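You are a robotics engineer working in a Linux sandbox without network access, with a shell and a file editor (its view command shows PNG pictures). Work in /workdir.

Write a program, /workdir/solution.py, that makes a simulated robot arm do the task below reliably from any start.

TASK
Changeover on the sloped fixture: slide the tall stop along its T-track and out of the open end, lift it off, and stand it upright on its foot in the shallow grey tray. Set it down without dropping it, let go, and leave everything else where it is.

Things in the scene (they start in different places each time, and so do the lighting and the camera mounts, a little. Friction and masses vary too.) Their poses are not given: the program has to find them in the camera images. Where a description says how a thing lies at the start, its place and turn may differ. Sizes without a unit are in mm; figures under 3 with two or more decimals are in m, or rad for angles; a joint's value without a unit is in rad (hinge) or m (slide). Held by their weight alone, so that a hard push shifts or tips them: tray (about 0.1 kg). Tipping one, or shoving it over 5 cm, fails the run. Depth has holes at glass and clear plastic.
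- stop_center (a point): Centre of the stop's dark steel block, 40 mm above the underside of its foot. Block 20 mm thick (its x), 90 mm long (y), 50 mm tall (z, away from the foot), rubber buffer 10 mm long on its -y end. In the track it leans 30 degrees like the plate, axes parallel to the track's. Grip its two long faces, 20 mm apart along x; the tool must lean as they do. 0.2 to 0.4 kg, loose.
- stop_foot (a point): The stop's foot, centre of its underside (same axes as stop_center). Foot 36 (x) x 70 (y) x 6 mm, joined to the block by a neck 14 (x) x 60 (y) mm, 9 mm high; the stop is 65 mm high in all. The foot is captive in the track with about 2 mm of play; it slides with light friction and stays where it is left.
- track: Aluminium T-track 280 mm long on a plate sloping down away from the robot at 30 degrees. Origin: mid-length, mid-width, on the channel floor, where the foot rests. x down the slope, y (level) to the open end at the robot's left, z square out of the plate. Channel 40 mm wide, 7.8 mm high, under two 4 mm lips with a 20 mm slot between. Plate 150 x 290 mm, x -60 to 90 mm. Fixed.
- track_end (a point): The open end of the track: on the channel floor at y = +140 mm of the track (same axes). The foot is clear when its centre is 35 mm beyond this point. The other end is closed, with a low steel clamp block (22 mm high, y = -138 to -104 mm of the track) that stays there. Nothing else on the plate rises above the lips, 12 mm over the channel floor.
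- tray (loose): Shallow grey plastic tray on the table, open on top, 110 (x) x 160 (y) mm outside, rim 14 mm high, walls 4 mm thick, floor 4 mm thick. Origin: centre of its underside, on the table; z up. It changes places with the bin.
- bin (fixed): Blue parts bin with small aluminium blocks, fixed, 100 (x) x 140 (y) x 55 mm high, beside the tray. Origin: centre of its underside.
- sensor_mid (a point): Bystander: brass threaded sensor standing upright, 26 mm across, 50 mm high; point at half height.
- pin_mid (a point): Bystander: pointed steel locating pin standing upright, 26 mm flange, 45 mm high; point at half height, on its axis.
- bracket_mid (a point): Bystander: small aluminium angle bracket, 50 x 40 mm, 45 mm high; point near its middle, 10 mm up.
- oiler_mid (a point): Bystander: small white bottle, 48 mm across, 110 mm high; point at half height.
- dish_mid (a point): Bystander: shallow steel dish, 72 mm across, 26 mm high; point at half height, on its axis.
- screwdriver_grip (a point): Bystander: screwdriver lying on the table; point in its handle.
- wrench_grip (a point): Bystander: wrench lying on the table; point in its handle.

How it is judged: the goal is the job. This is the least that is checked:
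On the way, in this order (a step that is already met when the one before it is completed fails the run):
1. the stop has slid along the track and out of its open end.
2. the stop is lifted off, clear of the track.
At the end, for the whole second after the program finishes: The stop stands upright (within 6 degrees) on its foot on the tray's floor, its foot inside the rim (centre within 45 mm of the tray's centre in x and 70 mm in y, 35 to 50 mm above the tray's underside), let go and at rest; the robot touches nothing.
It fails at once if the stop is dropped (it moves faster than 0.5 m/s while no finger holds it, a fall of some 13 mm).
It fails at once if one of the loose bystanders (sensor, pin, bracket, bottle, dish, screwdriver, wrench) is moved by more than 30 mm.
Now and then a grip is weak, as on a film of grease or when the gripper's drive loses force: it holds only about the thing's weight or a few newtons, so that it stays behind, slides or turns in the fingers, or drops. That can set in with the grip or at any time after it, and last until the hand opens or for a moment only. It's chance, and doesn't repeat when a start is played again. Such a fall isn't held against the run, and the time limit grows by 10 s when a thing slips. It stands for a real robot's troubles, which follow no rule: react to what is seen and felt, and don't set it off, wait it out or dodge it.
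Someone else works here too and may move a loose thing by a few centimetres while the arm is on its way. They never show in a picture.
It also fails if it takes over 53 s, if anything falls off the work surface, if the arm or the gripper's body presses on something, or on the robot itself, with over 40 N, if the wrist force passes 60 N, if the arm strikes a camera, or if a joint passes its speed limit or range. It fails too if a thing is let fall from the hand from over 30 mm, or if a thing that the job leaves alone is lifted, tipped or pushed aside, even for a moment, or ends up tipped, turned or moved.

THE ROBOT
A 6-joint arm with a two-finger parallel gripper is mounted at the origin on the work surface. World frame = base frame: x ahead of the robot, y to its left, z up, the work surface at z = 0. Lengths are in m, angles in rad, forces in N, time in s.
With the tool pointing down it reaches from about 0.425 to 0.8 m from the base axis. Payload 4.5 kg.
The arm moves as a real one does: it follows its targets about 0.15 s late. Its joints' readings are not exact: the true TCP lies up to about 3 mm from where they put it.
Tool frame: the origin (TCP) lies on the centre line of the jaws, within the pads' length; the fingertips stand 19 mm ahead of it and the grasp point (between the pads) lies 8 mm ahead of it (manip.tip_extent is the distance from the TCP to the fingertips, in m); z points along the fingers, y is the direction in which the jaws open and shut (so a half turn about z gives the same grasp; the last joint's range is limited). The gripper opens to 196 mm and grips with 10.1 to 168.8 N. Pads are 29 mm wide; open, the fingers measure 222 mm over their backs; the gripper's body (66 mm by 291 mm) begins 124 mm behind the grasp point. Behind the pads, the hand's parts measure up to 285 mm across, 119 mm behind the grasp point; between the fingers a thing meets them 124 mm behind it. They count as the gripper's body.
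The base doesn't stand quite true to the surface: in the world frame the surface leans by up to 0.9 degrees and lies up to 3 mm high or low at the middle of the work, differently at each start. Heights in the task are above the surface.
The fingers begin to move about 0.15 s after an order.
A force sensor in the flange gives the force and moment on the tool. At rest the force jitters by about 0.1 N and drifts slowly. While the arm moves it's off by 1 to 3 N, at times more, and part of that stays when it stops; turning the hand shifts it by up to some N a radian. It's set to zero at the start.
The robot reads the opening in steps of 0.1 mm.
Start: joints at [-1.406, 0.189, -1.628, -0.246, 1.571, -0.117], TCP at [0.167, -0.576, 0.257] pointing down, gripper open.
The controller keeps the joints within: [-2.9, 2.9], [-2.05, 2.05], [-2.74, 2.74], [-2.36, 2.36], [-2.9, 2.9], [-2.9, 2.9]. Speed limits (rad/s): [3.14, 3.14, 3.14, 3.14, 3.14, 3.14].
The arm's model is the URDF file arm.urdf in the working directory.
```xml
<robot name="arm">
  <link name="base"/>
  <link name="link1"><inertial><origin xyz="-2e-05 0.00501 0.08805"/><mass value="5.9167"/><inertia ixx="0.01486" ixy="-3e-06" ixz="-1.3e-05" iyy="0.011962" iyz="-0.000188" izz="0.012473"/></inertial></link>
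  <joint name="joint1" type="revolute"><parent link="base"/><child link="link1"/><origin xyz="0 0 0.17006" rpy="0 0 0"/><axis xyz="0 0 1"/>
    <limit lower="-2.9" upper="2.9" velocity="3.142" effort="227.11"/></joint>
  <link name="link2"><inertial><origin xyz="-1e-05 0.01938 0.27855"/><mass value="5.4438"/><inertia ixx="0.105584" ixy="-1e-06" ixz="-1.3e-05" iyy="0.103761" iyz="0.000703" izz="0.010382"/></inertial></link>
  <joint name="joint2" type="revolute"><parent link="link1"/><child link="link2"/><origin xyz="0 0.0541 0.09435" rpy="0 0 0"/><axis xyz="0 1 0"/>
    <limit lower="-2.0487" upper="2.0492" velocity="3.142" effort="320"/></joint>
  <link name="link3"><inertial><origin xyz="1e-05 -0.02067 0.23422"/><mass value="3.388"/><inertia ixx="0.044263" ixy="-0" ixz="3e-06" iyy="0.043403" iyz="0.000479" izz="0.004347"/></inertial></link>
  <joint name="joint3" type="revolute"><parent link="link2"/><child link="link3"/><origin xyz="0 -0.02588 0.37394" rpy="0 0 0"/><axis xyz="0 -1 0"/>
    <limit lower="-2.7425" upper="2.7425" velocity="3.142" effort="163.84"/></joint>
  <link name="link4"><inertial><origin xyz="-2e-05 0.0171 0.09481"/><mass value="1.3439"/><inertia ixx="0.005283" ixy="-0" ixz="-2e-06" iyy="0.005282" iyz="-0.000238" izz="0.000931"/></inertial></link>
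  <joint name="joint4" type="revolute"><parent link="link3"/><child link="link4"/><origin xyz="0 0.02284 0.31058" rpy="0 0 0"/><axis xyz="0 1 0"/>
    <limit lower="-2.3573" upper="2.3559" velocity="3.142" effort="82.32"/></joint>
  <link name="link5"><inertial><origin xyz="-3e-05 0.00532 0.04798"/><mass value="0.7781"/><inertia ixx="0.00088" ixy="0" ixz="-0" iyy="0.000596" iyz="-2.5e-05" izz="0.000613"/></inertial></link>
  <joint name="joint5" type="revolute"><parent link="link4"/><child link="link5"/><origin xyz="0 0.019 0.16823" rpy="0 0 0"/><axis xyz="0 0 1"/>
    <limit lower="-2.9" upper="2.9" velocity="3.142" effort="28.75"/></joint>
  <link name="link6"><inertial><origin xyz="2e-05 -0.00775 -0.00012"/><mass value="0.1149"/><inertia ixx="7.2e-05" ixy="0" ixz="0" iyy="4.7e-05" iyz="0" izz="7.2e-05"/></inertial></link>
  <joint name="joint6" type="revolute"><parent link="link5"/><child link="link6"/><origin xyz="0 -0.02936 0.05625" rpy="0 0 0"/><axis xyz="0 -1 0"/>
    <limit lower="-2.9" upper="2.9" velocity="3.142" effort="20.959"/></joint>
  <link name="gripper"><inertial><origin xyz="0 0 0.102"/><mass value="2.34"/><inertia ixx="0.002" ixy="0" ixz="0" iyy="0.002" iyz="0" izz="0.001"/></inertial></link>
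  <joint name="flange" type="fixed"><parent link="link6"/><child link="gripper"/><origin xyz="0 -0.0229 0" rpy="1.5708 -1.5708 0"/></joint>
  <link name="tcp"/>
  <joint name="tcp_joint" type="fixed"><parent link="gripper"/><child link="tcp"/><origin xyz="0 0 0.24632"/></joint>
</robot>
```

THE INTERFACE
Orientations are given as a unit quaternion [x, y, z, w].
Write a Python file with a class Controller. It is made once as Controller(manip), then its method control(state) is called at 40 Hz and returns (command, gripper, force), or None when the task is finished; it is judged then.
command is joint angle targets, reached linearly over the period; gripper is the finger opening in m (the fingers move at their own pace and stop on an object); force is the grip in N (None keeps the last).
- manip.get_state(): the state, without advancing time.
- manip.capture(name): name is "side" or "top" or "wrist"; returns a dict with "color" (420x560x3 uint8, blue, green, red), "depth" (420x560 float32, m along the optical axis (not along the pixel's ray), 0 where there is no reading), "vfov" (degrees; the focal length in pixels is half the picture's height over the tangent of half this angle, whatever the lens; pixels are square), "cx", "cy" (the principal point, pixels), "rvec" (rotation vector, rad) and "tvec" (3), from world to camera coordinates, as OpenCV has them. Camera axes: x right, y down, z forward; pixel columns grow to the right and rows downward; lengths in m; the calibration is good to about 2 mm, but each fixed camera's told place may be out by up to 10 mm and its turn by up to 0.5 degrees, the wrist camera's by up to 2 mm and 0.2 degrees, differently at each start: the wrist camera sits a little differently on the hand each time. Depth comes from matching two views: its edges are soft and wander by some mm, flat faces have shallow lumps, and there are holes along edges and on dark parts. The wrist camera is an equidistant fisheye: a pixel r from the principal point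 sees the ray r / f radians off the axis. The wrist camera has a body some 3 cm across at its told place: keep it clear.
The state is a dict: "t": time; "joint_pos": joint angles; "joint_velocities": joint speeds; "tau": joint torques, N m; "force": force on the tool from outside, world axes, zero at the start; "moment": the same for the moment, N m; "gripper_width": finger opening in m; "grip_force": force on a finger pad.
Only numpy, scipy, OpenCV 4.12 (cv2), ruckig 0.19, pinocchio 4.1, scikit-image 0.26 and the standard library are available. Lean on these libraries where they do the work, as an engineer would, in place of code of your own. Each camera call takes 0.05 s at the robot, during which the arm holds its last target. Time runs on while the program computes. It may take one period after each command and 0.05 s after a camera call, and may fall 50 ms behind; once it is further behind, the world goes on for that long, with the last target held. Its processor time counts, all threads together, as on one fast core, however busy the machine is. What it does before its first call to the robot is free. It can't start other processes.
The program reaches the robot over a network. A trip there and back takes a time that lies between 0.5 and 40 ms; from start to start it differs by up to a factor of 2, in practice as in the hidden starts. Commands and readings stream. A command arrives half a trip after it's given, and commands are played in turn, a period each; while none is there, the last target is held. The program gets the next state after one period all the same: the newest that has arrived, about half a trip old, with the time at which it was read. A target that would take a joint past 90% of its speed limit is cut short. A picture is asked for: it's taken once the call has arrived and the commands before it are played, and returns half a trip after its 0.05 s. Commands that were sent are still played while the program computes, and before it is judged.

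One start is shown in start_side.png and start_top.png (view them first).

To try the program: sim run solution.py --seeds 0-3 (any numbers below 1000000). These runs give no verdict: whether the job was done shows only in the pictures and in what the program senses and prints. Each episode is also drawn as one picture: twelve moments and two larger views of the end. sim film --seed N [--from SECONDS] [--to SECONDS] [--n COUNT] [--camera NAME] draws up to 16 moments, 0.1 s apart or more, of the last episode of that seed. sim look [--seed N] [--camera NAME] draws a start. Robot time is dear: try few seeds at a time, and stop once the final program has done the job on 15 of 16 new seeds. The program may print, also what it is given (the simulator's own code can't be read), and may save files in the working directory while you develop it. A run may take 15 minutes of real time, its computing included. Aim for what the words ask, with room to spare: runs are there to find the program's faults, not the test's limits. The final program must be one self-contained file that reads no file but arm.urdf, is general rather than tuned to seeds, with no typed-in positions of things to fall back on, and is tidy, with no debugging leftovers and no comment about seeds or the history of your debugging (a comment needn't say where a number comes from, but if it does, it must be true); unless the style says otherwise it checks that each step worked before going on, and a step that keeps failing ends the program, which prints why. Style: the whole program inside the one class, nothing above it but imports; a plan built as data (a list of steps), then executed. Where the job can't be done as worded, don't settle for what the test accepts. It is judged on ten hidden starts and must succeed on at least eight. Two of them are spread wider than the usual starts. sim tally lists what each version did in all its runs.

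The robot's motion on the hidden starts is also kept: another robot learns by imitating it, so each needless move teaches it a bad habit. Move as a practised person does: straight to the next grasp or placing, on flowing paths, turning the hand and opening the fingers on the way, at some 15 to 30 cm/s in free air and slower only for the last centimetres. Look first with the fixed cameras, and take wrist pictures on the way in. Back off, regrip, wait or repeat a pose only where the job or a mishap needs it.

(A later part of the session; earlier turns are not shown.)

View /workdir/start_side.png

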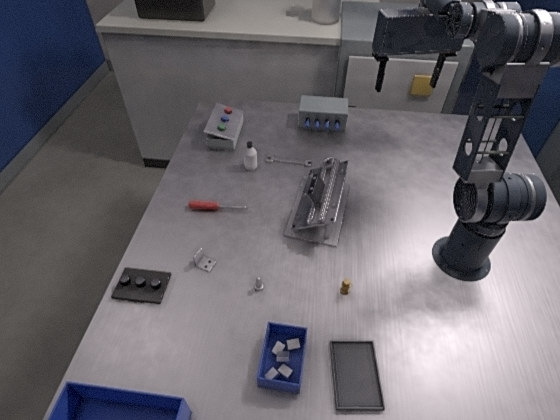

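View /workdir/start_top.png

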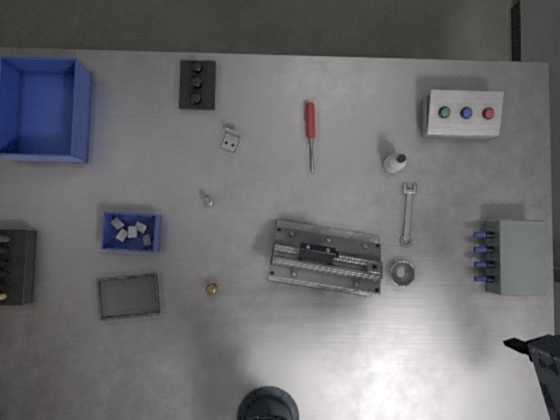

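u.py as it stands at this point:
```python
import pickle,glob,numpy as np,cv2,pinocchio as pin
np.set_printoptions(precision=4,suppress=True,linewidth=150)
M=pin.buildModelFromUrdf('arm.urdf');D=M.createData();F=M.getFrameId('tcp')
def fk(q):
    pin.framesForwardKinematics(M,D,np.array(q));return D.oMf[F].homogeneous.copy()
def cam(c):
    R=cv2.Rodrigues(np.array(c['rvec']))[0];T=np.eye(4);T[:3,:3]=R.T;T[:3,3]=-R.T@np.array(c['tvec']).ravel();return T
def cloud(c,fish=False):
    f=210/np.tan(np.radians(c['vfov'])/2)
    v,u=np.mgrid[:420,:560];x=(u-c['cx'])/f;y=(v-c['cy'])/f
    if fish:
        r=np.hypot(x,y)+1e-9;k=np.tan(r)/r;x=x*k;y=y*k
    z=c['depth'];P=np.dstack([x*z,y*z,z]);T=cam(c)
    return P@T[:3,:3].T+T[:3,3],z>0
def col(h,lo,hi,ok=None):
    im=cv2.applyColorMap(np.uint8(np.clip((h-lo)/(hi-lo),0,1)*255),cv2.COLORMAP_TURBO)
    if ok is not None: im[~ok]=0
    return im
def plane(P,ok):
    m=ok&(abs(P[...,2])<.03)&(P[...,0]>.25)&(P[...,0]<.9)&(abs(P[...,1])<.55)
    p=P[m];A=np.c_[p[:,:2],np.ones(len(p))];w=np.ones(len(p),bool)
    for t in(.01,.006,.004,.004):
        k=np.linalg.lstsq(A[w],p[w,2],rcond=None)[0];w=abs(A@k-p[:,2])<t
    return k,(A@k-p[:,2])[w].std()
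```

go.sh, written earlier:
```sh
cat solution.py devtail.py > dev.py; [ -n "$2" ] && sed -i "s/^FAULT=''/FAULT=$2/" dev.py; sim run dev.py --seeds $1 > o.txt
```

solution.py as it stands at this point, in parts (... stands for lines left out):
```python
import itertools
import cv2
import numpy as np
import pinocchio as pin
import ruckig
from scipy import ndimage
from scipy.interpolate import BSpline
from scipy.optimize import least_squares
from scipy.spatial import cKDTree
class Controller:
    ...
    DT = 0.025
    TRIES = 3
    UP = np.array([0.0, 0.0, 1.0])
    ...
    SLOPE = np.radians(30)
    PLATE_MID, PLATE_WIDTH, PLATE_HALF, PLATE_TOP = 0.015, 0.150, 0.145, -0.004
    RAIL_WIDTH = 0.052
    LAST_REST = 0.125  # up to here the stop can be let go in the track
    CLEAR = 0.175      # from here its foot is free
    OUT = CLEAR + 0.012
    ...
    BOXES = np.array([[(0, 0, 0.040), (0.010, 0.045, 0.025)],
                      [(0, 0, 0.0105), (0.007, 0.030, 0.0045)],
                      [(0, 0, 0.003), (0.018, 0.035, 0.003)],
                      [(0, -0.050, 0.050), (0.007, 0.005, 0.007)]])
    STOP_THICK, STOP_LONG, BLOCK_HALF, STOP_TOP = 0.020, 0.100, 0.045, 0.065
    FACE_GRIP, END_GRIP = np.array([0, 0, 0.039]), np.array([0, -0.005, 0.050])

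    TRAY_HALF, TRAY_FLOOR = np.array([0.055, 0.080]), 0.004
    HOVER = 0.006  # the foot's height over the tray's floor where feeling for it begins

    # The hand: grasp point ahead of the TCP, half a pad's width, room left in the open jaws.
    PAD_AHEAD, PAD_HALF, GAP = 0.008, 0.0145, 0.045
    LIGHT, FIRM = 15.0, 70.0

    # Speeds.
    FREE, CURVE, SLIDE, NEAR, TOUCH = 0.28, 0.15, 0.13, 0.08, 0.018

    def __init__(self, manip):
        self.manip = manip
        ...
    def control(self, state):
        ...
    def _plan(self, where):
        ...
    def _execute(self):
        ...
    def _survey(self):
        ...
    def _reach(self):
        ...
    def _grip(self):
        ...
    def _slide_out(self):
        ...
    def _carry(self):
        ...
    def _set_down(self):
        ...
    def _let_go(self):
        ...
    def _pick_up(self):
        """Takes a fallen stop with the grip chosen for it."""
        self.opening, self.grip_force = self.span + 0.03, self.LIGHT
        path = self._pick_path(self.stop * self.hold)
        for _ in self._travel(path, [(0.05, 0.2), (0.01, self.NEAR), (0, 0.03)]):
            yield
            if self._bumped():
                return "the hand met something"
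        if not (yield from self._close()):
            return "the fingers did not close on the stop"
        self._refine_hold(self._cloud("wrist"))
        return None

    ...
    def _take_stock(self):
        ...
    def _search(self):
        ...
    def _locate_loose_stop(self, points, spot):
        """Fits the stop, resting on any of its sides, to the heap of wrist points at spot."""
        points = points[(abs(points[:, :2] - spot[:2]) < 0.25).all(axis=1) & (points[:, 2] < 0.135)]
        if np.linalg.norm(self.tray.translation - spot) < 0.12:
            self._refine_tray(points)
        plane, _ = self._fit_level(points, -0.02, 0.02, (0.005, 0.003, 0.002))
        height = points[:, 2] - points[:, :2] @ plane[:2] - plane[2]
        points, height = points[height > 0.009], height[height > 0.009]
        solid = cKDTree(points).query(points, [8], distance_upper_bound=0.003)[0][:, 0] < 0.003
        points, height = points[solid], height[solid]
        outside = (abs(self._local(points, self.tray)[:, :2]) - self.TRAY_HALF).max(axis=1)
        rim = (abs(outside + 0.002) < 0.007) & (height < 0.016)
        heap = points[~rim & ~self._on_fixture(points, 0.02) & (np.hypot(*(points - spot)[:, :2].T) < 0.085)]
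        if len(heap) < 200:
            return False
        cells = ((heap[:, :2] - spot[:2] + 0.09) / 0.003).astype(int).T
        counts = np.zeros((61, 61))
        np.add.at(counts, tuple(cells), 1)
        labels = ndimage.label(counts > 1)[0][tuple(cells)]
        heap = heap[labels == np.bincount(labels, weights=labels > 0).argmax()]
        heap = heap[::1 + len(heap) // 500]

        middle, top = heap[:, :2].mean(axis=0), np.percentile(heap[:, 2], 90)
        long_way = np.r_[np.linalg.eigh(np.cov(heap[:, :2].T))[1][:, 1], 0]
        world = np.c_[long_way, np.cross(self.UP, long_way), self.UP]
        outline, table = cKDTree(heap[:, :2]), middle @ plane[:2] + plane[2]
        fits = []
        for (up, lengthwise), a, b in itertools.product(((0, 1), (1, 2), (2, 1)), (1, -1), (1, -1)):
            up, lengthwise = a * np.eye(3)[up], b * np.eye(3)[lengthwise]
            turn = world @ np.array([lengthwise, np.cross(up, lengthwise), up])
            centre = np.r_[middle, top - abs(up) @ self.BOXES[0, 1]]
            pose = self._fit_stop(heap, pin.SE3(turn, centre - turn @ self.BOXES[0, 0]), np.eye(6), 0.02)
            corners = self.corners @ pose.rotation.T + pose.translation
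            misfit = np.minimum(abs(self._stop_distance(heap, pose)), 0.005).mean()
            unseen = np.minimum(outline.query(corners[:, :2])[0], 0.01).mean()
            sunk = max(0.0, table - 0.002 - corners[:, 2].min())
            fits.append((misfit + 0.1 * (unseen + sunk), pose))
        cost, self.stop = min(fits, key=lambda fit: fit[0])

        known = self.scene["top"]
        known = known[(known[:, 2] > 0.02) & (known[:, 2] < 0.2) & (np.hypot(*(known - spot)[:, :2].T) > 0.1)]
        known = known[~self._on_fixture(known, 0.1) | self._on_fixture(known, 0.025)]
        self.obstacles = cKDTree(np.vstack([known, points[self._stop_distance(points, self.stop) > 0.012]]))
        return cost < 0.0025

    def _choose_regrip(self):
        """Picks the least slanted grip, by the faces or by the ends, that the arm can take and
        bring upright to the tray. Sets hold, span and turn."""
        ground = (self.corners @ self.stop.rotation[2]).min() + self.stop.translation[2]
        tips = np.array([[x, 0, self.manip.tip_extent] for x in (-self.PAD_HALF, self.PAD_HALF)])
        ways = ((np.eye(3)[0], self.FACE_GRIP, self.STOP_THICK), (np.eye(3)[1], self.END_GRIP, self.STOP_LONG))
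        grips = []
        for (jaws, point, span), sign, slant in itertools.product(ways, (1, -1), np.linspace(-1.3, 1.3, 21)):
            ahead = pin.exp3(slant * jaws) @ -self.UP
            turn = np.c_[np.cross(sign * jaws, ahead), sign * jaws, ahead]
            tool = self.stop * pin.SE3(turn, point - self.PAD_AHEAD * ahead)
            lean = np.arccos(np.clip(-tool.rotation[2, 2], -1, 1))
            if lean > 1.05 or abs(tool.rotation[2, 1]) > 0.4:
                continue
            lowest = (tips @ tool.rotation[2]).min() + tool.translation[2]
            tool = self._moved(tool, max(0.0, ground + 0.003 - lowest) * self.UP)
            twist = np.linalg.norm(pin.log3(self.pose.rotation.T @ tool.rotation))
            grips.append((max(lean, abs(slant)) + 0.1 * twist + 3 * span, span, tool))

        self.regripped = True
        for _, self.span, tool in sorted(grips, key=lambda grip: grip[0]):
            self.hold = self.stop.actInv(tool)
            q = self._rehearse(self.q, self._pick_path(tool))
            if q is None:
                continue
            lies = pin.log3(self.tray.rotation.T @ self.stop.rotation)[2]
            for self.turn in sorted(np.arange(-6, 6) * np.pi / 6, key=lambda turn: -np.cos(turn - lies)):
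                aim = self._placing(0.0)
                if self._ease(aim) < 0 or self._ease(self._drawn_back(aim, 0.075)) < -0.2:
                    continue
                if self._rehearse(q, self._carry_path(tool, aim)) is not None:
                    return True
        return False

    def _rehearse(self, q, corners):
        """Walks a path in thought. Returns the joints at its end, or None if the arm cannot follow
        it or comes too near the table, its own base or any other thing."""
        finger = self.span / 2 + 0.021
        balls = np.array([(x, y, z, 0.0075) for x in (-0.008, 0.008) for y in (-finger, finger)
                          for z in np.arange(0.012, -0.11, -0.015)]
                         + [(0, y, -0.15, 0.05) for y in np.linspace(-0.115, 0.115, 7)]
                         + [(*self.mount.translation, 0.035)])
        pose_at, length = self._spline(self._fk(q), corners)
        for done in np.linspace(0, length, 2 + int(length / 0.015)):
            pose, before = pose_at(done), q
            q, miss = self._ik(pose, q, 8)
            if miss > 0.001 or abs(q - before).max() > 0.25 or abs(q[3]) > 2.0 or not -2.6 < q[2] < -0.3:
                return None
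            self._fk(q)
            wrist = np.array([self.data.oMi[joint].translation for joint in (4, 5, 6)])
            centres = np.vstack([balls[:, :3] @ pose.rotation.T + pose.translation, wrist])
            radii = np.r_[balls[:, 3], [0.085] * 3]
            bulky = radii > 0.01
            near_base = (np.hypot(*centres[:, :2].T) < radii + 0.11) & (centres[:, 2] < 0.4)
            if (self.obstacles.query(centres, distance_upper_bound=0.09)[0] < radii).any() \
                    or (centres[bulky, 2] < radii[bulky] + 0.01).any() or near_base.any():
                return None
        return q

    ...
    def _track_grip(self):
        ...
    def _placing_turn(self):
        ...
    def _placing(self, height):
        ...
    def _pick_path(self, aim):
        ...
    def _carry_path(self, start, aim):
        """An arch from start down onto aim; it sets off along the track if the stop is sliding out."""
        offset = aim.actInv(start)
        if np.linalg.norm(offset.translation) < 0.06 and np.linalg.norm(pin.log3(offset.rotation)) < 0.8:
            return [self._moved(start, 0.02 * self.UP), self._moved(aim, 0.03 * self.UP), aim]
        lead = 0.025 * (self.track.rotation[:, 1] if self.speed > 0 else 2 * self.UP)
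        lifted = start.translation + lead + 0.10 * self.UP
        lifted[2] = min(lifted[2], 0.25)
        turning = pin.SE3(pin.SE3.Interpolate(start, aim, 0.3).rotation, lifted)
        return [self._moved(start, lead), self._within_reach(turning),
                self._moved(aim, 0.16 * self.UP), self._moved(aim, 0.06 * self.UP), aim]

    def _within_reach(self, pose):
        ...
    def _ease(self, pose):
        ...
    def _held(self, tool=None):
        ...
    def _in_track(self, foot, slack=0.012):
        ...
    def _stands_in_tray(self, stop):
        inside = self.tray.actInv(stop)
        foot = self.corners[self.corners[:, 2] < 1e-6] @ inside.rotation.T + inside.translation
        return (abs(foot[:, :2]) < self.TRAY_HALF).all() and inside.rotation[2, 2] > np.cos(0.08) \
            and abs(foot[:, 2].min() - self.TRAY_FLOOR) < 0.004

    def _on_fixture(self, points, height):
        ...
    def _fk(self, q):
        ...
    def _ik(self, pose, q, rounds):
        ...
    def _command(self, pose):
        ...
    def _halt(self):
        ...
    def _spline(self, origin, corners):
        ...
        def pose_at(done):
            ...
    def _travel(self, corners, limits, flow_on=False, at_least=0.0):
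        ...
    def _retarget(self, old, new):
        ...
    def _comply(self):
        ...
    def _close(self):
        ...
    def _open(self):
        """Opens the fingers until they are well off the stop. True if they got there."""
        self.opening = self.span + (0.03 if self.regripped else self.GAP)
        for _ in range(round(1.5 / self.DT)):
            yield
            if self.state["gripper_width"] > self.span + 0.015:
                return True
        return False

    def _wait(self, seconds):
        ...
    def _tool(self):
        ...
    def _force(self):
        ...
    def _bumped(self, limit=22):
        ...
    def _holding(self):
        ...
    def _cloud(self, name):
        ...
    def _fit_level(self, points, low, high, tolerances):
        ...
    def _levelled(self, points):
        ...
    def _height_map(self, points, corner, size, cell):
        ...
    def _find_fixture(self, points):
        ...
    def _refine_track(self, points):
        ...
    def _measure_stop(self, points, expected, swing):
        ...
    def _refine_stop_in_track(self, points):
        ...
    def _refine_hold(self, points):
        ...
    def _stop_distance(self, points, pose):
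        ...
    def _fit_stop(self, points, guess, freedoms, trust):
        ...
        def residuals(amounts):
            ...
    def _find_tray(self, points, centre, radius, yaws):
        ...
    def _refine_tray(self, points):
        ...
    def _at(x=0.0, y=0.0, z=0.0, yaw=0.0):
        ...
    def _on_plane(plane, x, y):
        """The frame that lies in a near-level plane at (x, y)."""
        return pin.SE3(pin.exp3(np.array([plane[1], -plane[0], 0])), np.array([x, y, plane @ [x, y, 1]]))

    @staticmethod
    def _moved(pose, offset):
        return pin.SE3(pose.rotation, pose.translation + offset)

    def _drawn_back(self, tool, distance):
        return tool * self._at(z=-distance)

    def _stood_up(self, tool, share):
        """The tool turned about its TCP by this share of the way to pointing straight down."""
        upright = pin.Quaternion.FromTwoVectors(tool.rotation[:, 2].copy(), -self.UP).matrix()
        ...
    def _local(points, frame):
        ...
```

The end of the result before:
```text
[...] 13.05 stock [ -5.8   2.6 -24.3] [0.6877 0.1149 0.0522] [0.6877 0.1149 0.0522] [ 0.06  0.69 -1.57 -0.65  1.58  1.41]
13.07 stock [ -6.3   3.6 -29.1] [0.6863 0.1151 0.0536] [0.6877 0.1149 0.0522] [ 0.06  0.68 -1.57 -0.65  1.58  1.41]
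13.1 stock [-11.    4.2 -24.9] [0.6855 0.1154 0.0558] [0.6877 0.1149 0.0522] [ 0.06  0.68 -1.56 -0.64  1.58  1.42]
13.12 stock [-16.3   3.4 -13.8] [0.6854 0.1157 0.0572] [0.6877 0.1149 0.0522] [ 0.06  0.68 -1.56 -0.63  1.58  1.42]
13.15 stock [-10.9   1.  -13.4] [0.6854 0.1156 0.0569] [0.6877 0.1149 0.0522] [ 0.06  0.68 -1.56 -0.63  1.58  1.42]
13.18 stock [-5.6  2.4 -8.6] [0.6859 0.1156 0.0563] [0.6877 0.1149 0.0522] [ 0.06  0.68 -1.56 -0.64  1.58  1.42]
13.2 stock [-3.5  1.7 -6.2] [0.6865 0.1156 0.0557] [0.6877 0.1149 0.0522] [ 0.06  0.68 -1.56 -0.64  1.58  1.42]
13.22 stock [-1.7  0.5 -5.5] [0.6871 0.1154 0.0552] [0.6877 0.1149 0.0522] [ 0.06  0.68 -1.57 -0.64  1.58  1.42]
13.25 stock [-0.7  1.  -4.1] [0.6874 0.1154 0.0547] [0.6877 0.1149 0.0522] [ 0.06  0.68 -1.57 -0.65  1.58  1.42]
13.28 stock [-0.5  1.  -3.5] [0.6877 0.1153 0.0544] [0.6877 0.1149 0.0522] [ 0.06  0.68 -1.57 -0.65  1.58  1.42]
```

```bash
cd /workdir; python3 - <<'E'
s=open('solution.py').read()
def R(a,b):
    global s
    assert s.count(a)==1,(s.count(a),a)
    s=s.replace(a,b)
R('''        lead = 0.025 * (self.track.rotation[:, 1] if self.speed > 0 else 2 * self.UP)
''','''        if self.speed > 0:
            lead = 0.025 * self.track.rotation[:, 1]
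        elif self._on_fixture(self._corners(self._held(start)), 0.0).any():
            lead = 0.03 * self.track.rotation[:, 1] + 0.008 * self.UP
        else:
            lead = 0.05 * self.UP
''')
R('''it sets off along the track if the stop is sliding out."""''','''it sets off along the track if the stop is still
        sliding out, or lies under the plate's end."""''')
R('''            corners = self.corners @ pose.rotation.T + pose.translation
''','''            corners = self._corners(pose)
''')
R('''            fits.append((misfit + 0.1 * (unseen + sunk), pose))''','''            proud = max(0.0, corners[:, 2].max() - heap[:, 2].max())
            fits.append((misfit + 0.1 * (unseen + sunk + proud), pose))''')
R('''(self.corners @ self.stop.rotation[2]).min() + self.stop.translation[2]''','''self._corners(self.stop)[:, 2].min()''')
R('''self.corners[self.corners[:, 2] < 1e-6] @ inside.rotation.T + inside.translation''','''self._corners(inside)[self.corners[:, 2] < 1e-6]''')
R('''    def _drawn_back(self''','''    def _corners(self, stop):
        return self.corners @ stop.rotation.T + stop.translation

    def _drawn_back(self''')
R('''    PAD_AHEAD, PAD_HALF, GAP = 0.008, 0.0145, 0.045
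''','''    PAD_AHEAD, PAD_HALF = 0.008, 0.0145
    GAP, TIGHT_GAP = 0.045, 0.024
''')
R('''self.span + 0.03, self.LIGHT''','''self.span + self.TIGHT_GAP, self.LIGHT''')
R('''(0.03 if self.regripped''','''(self.TIGHT_GAP if self.regripped''')
R('''finger = self.span / 2 + 0.021''','''finger = (self.span + self.TIGHT_GAP) / 2 + 0.006''')
open('solution.py','w').write(s)
E
python3 t3.py logs/1799221519792274875.pkl
F() { grep -vE '~(track|stop|>)|printed' o.txt; }
sh go.sh 4 "('carry',0.12,0.2,0.03)"; F;  sh go.sh 6 "('carry',1.0,0.04,0.0204)"; F; sh go.sh 6-7 "('carry',1.75,0.2,0.03)"; F
```

```text
logs/1799221519792274875.pkl True [ 0.6898  0.1188 -0.0001] [ 0.0166 -0.0033  0.9999] 0.38619518280029297
0.02 [1. 0.] ok
True -3.141592653589793 0.049139976501464844
seed 4: ran (19.25 s, 0.34 s of it while the program computed)
  peaks (forces smoothed over 0.04 s; joint_speed as a share of its limit): {'wrist_N': 9.7, 'joint_speed': 0.55}
      4.98 ~hold True [ 0.   0.2 -0.2] [ 0.4 -0.  -0. ]
      6.27 ~hold True [-0.   0.   0.1] [ 0.5 -0.  -0. ]
      6.94 FAULT
    Step 'carry' failed: the stop slipped out of the fingers.
      8.69 ~tray [ 0.   0.  -0.2] [ 0.1  0.1 -0. ]
      8.69 search [683.7 138.6  54.8]
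      9.90 loose True [690.9 114.6  -0.1] up [  1.7  -0.6 100. ] z [  1.8  -0.2 100. ]
      9.90 regrip True 0.02 turn -3.14 slant 0.0
    The stop is lying loose.
      12.67 ~hold True [0.  0.8 0.4] [-0.1  0.  -0. ]
      14.62 ~hold True [ 0.   1.4 -0.2] [ 0.4  0.  -0. ]
      14.62 ~tray [0.  3.  2.8] [ 0.1  0.3 -0. ]
      15.15 ~hold True [0.  0.8 0.1] [-0.4  0.  -0. ]
      15.15 ~tray [ 0.   3.  -0.1] [-0. -0. -0.]
      16.68 ~hold True [ 0.   1.7 -0. ] [ 0.1  0.  -0. ]
    Done: the stop stands in the tray.
      17.90 end logs/1799221591604961736.pkl stop in tray [ 0.7 -1.3  4. ] [   0.2   -0.  -180. ]
seed 4 drawn, picture: /workdir/pics/film_52_4.png
1 run
seed 6: ran (12.71 s, 0.1 s of it while the program computed)
  peaks (forces smoothed over 0.04 s; joint_speed as a share of its limit): {'wrist_N': 7.72, 'joint_speed': 0.4}
      5.12 ~hold True [ 0.  -0.3  0.1] [-0.1 -0.  -0. ]
      6.22 ~hold True [-0.  -0.  -0.1] [ 0.1 -0.  -0. ]
      7.78 FAULT
      8.10 ~hold True [-0.   0.5 -8.9] [-0.1 -0.  -0. ]
      8.10 ~tray [-3.  -3.   4.9] [ 0.5  0.4 -0. ]
      8.62 ~hold True [-0.  -0.6 -0.2] [-0.1 -0.  -0. ]
      8.62 ~tray [-0. -0.  0.] [-0. -0. -0.]
      10.13 ~hold True [-0.   0.5  0.2] [ 0. -0. -0.]
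    Done: the stop stands in the tray.
      11.36 end logs/1799221627942193227.pkl stop in tray [0.5 0.7 4.5] [ 0.1 -0.1 -0. ]
seed 6 drawn, picture: /workdir/pics/film_53_6.png
1 run
seed 6: ran (11.11 s, 0.08 s of it while the program computed)
  peaks (forces smoothed over 0.04 s; joint_speed as a share of its limit): {'wrist_N': 60.02, 'joint_speed': 0.73}
      5.10 ~hold True [-0.  -1.   0.1] [-0. -0. -0.]
      6.20 ~hold True [-0.  -0.4 -0.1] [ 0.1 -0.  -0. ]
      8.08 ~hold True [-0.   0.3 -4.1] [ 0.6 -0.  -0. ]
      8.08 ~tray [-3.  -0.   4.9] [0.5 0.4 0. ]
      8.51 FAULT
      8.61 ~hold True [-0.   0.6 -0.1] [ 0.1 -0.  -0. ]
      8.61 ~tray [-0.  -3.   0.1] [0. 0. 0.]
    Step 'carry' failed: the stop slipped out of the fingers.
      9.02 ~hold True [ 0.  80.3 29.2] [46.2  0.  -0. ]
    The stop is in the hand.
    Step 'carry' failed: the stop slipped out of the fingers.
      9.84 ~hold True [  0.  -24.1  -0.4] [18.9  0.  -0. ]
    The stop is in the hand.
    Step 'carry' failed: the stop met something.
    Giving up: 'carry' failed 3 times.
      11.09 end logs/1799221656139227486.pkl stop in tray [ -1.2  66.2 117.2] [62.5  0.1 -0. ]
seed 7: ran (12.59 s, 0.38 s of it while the program computed)
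  peaks (forces smoothed over 0.04 s; joint_speed as a share of its limit): {'wrist_N': 7.41, 'joint_speed': 0.42}
      4.66 ~hold True [-0.  -0.7 -0.6] [ 0. -0. -0.]
      5.58 ~hold True [-0.   0.4  0. ] [-0.1 -0.  -0. ]
      7.58 ~hold True [-0.   0.1 -0. ] [-0.1 -0.  -0. ]
      7.58 ~tray [ 3.  -0.   5.7] [ 1.1 -0.4  0. ]
      7.87 FAULT
    Step 'carry' failed: the stop slipped out of the fingers.
      9.89 ~tray [-3.   3.  -6.3] [-0.9  0.4  3.4]
      9.89 search [401.3 238.5  58.4]
      10.97 ~tray [3.  3.  5.9] [ 0.9 -0.4 -3.4]
      10.97 loose True [401.6 258.5   9.5] up [ 3.2  1.4 99.9] z [-3.3 -1.4 99.9]
    The stop is standing in the tray.
    Done: the stop stands in the tray.
      10.97 end logs/1799221656208101549.pkl stop in tray [ 1.3 28.9  3.7] [-0.2 -1.4  4.5]
seed 6 drawn, picture: /workdir/pics/film_55_6.png
seed 7 drawn, picture: /workdir/pics/film_55_7.png
2 run
```

```bash
cd /workdir; python3 - <<'E'
from u import *
d=pickle.load(open('logs/1799221656139227486.pkl','rb'))
for l in d['log']:
    if (6.3<l['t']<8.5 and abs(l['grip_force']-70)>2) or (8.6<l['t']<11.1 and int(l['t']*40)%3==0): print(round(l['t'],2),l['step'],l['force'].round(1),round(l['grip_force'],1),l['gripper_width'],fk(l['joint_pos'])[:3,3],l['cmd'][:3,3])
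S=[s for s in d['shots'] if s['t']>6]
print([s['t'] for s in S])
ims=[cv2.resize(s['shot']['color'][100:300,180:380],None,fx=2,fy=2) for s in S]
ims+=[ims[0]*0]*8
cv2.imwrite('a.png',np.vstack([np.hstack(ims[:4]),np.hstack(ims[4:8])]))
E
```

View /workdir/a.png

```text
7.63 carry [ 0.5 -1.2 -4. ] 41.6 0.019879 [0.592  0.3135 0.2269] [0.5716 0.3511 0.2225]
7.66 carry [ 0.4 -0.3 -2.6] 34.8 0.019879 [0.589  0.3194 0.2266] [0.5686 0.3569 0.2214]
7.68 carry [ 0.6 -0.5 -3. ] 32.7 0.019879 [0.586  0.3253 0.2261] [0.5656 0.3628 0.2202]
7.71 carry [ 0.3 -0.1 -2.1] 32.0 0.019879 [0.583  0.3312 0.2256] [0.5627 0.3686 0.2188]
8.72 stock [ 0.3 -0.7 -1. ] 0.0 0.025338 [0.5326 0.4234 0.1205] [0.5325 0.4229 0.1064]
8.79 stock [ 0.4 -0.2 -0.2] 0.0 0.029046 [0.533  0.4236 0.1143] [0.5325 0.4229 0.1064]
8.87 stock [ 0.3 -1.  -0.7] 0.0 0.029767 [0.5327 0.4233 0.1095] [0.5325 0.4229 0.1064]
8.94 stock [-1.8  0.4  0.9] 1.3 0.021012 [0.5326 0.4232 0.1077] [0.5325 0.4229 0.1064]
9.02 carry [ 0.8 -0.7  1.4] 70.0 0.016479999999999998 [0.5328 0.4231 0.1073] [0.5325 0.4229 0.1064]
9.09 carry [ 0.7 -1.   1.3] 70.0 0.016274 [0.5329 0.4231 0.1072] [0.5325 0.4229 0.1065]
9.17 carry [ 0.5 -1.   1.2] 70.0 0.016274 [0.5328 0.4231 0.1071] [0.5325 0.4229 0.1083]
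9.24 carry [ 0.9 -1.   1.7] 70.0 0.016274 [0.5328 0.4231 0.1071] [0.5325 0.4229 0.1138]
9.32 carry [ 0.4 -0.3 -3.7] 70.0 0.016274 [0.5319 0.4225 0.1074] [0.5325 0.4229 0.1232]
9.39 carry [ 0.6 -0.7 -6.7] 70.0 0.016170999999999998 [0.5312 0.4222 0.1115] [0.5325 0.4229 0.1364]
9.47 carry [ 0.2 -1.3 -6.1] 70.0 0.016068 [0.5314 0.422  0.1203] [0.5325 0.4229 0.1534]
9.54 stock [ 0.4 -1.1 -5.7] 70.0 0.015965 [0.5317 0.4219 0.1329] [0.5325 0.4229 0.1664]
9.62 stock [ 0.  -0.6 -1.4] 70.0 0.015965 [0.532  0.4224 0.1487] [0.5325 0.4229 0.1664]
9.69 stock [0.3 0.1 0. ] 70.0 0.015965 [0.5329 0.4233 0.1605] [0.5325 0.4229 0.1664]
9.77 stock [ 0.4 -0.4 -2.6] 70.0 0.016068 [0.5327 0.4232 0.1642] [0.5325 0.4229 0.1664]
9.84 carry [ 0.3 -0.4 -4.2] 70.0 0.016068 [0.5321 0.4227 0.1645] [0.5325 0.4229 0.1664]
9.92 carry [-0.1 -0.1 -4.6] 70.0 0.016068 [0.532  0.4225 0.1647] [0.5325 0.4229 0.1665]
9.99 carry [ 0.2  0.3 -4.4] 70.0 0.016068 [0.5321 0.4225 0.165 ] [0.5325 0.4229 0.1683]
10.07 carry [ 0.2  0.6 -4.4] 70.0 0.016068 [0.5321 0.4226 0.1658] [0.5325 0.4229 0.1738]
10.14 carry [ 0.5 -0.6 -5.1] 70.0 0.016068 [0.5321 0.4226 0.168 ] [0.5325 0.4229 0.1832]
10.22 carry [ 0.6 -1.  -5.8] 70.0 0.016068 [0.5321 0.4225 0.1733] [0.5325 0.4229 0.1963]
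10.29 carry [-0.1 -1.5 -5.9] 70.0 0.016068 [0.5323 0.4226 0.1823] [0.5325 0.4229 0.2124]
10.37 carry [-0.6 -1.9 -6.5] 70.0 0.016068 [0.5326 0.4227 0.1947] [0.5325 0.4229 0.228 ]
10.44 carry [-0.1 -2.7 -5.2] 70.0 0.016068 [0.5331 0.4227 0.2104] [0.5325 0.423  0.2383]
10.52 carry [ 0.8 -2.  -1.3] 70.0 0.016068 [0.5342 0.4232 0.2262] [0.5325 0.4233 0.2441]
10.59 carry [ 0.2 -2.6 -1.5] 70.0 0.016068 [0.5345 0.4236 0.2374] [0.5324 0.4238 0.2473]
10.67 carry [ 0.2 -1.1 -3.8] 70.0 0.016068 [0.5341 0.4242 0.2439] [0.5324 0.4244 0.2489]
10.74 carry [-0.6 -1.  -5. ] 70.0 0.016068 [0.5338 0.425  0.2474] [0.5323 0.425  0.2493]
10.82 carry [2.1 1.1 5.5] 70.0 0.016068 [0.5339 0.4257 0.2485] [0.5323 0.4257 0.2483]
10.89 carry [ 5.6  3.2 13.1] 70.0 0.016170999999999998 [0.5268 0.4185 0.2302] [0.5322 0.4264 0.2438]
10.97 carry [ 3.4  1.8 -1.1] 70.0 0.016274 [0.5045 0.3973 0.1863] [0.5322 0.4269 0.234 ]
11.04 carry [ 1.5  1.3 -6.3] 70.0 0.016274 [0.4739 0.3665 0.1384] [0.5321 0.4273 0.2206]
[6.2, 8.0833, 8.6083, 9.0167, 9.8417]
```

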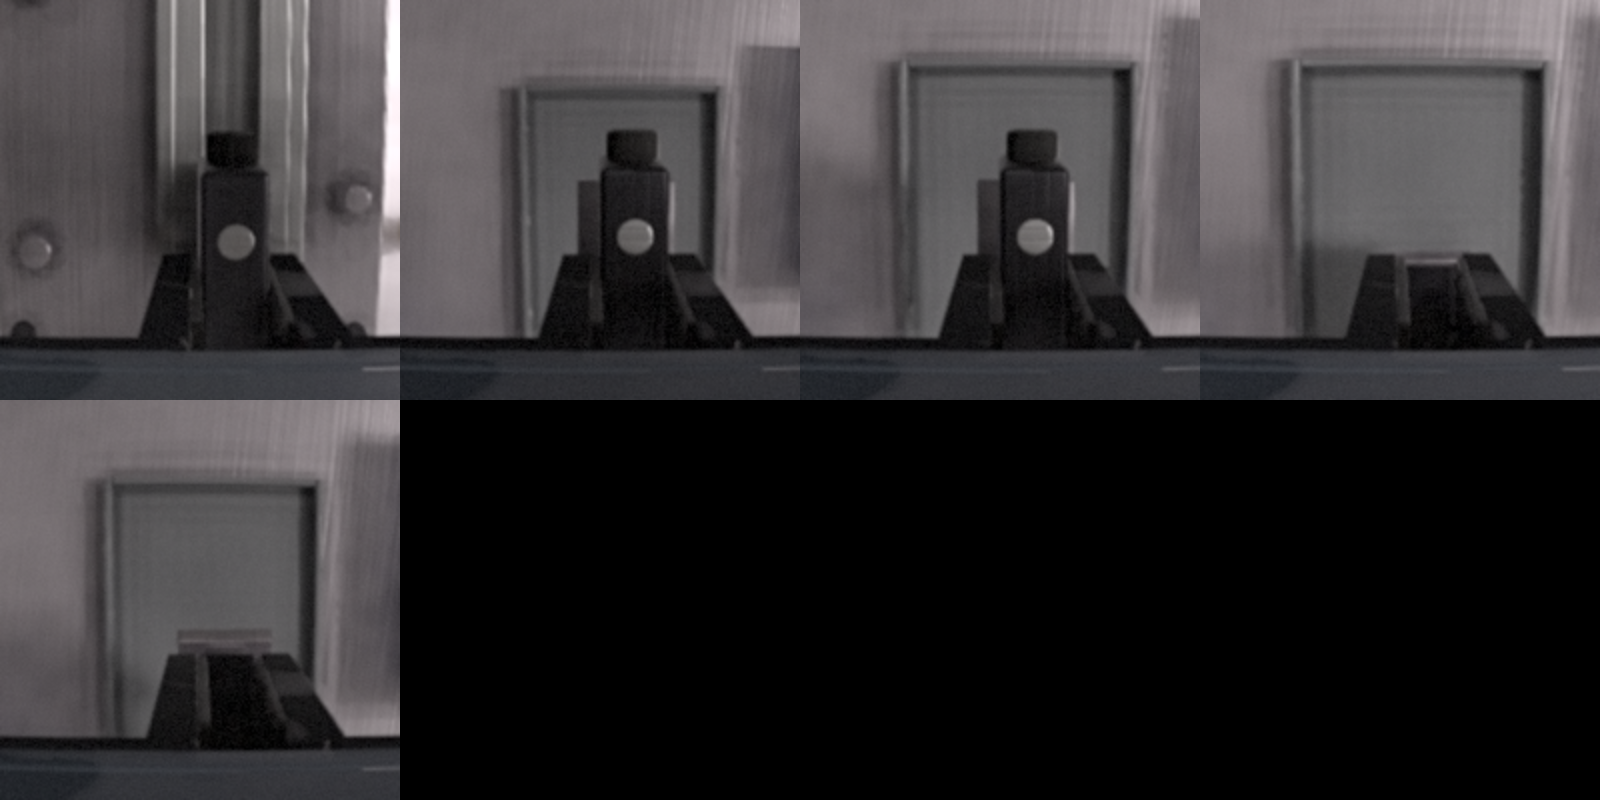

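```bash
cd /workdir; python3 - <<'E'
from u import *
n=0
for f in sorted(glob.glob('logs/*')):
    L=pickle.load(open(f,'rb'))['log'];n+=1
    o=[(round(float(l['t']),2),l['step'][:5],round(float(l['grip_force']))) for i,l in enumerate(L) if i>8 and all(k['gf']>50 and k['op']==0 for k in L[i-6:i+1]) and l['step'] in('slide out','carry','set down') and 0.5<l['grip_force']<.9*l['gf']]
    if o: print(f,o[:12])
print(n)
E
```

```text
logs/1799220905271477536.pkl [(6.08, 'slide', 39), (6.1, 'slide', 29)]
logs/1799221428296178645.pkl [(7.06, 'carry', 1)]
logs/1799221428409910307.pkl [(6.12, 'carry', 2)]
logs/1799221519792274875.pkl [(7.12, 'carry', 1)]
logs/1799221520121718307.pkl [(6.97, 'carry', 2)]
logs/1799221520305040382.pkl [(6.12, 'carry', 1)]
logs/1799221591604961736.pkl [(7.12, 'carry', 1)]
logs/1799221656139227486.pkl [(7.63, 'carry', 42), (7.66, 'carry', 35), (7.68, 'carry', 33), (7.71, 'carry', 32)]
29
```

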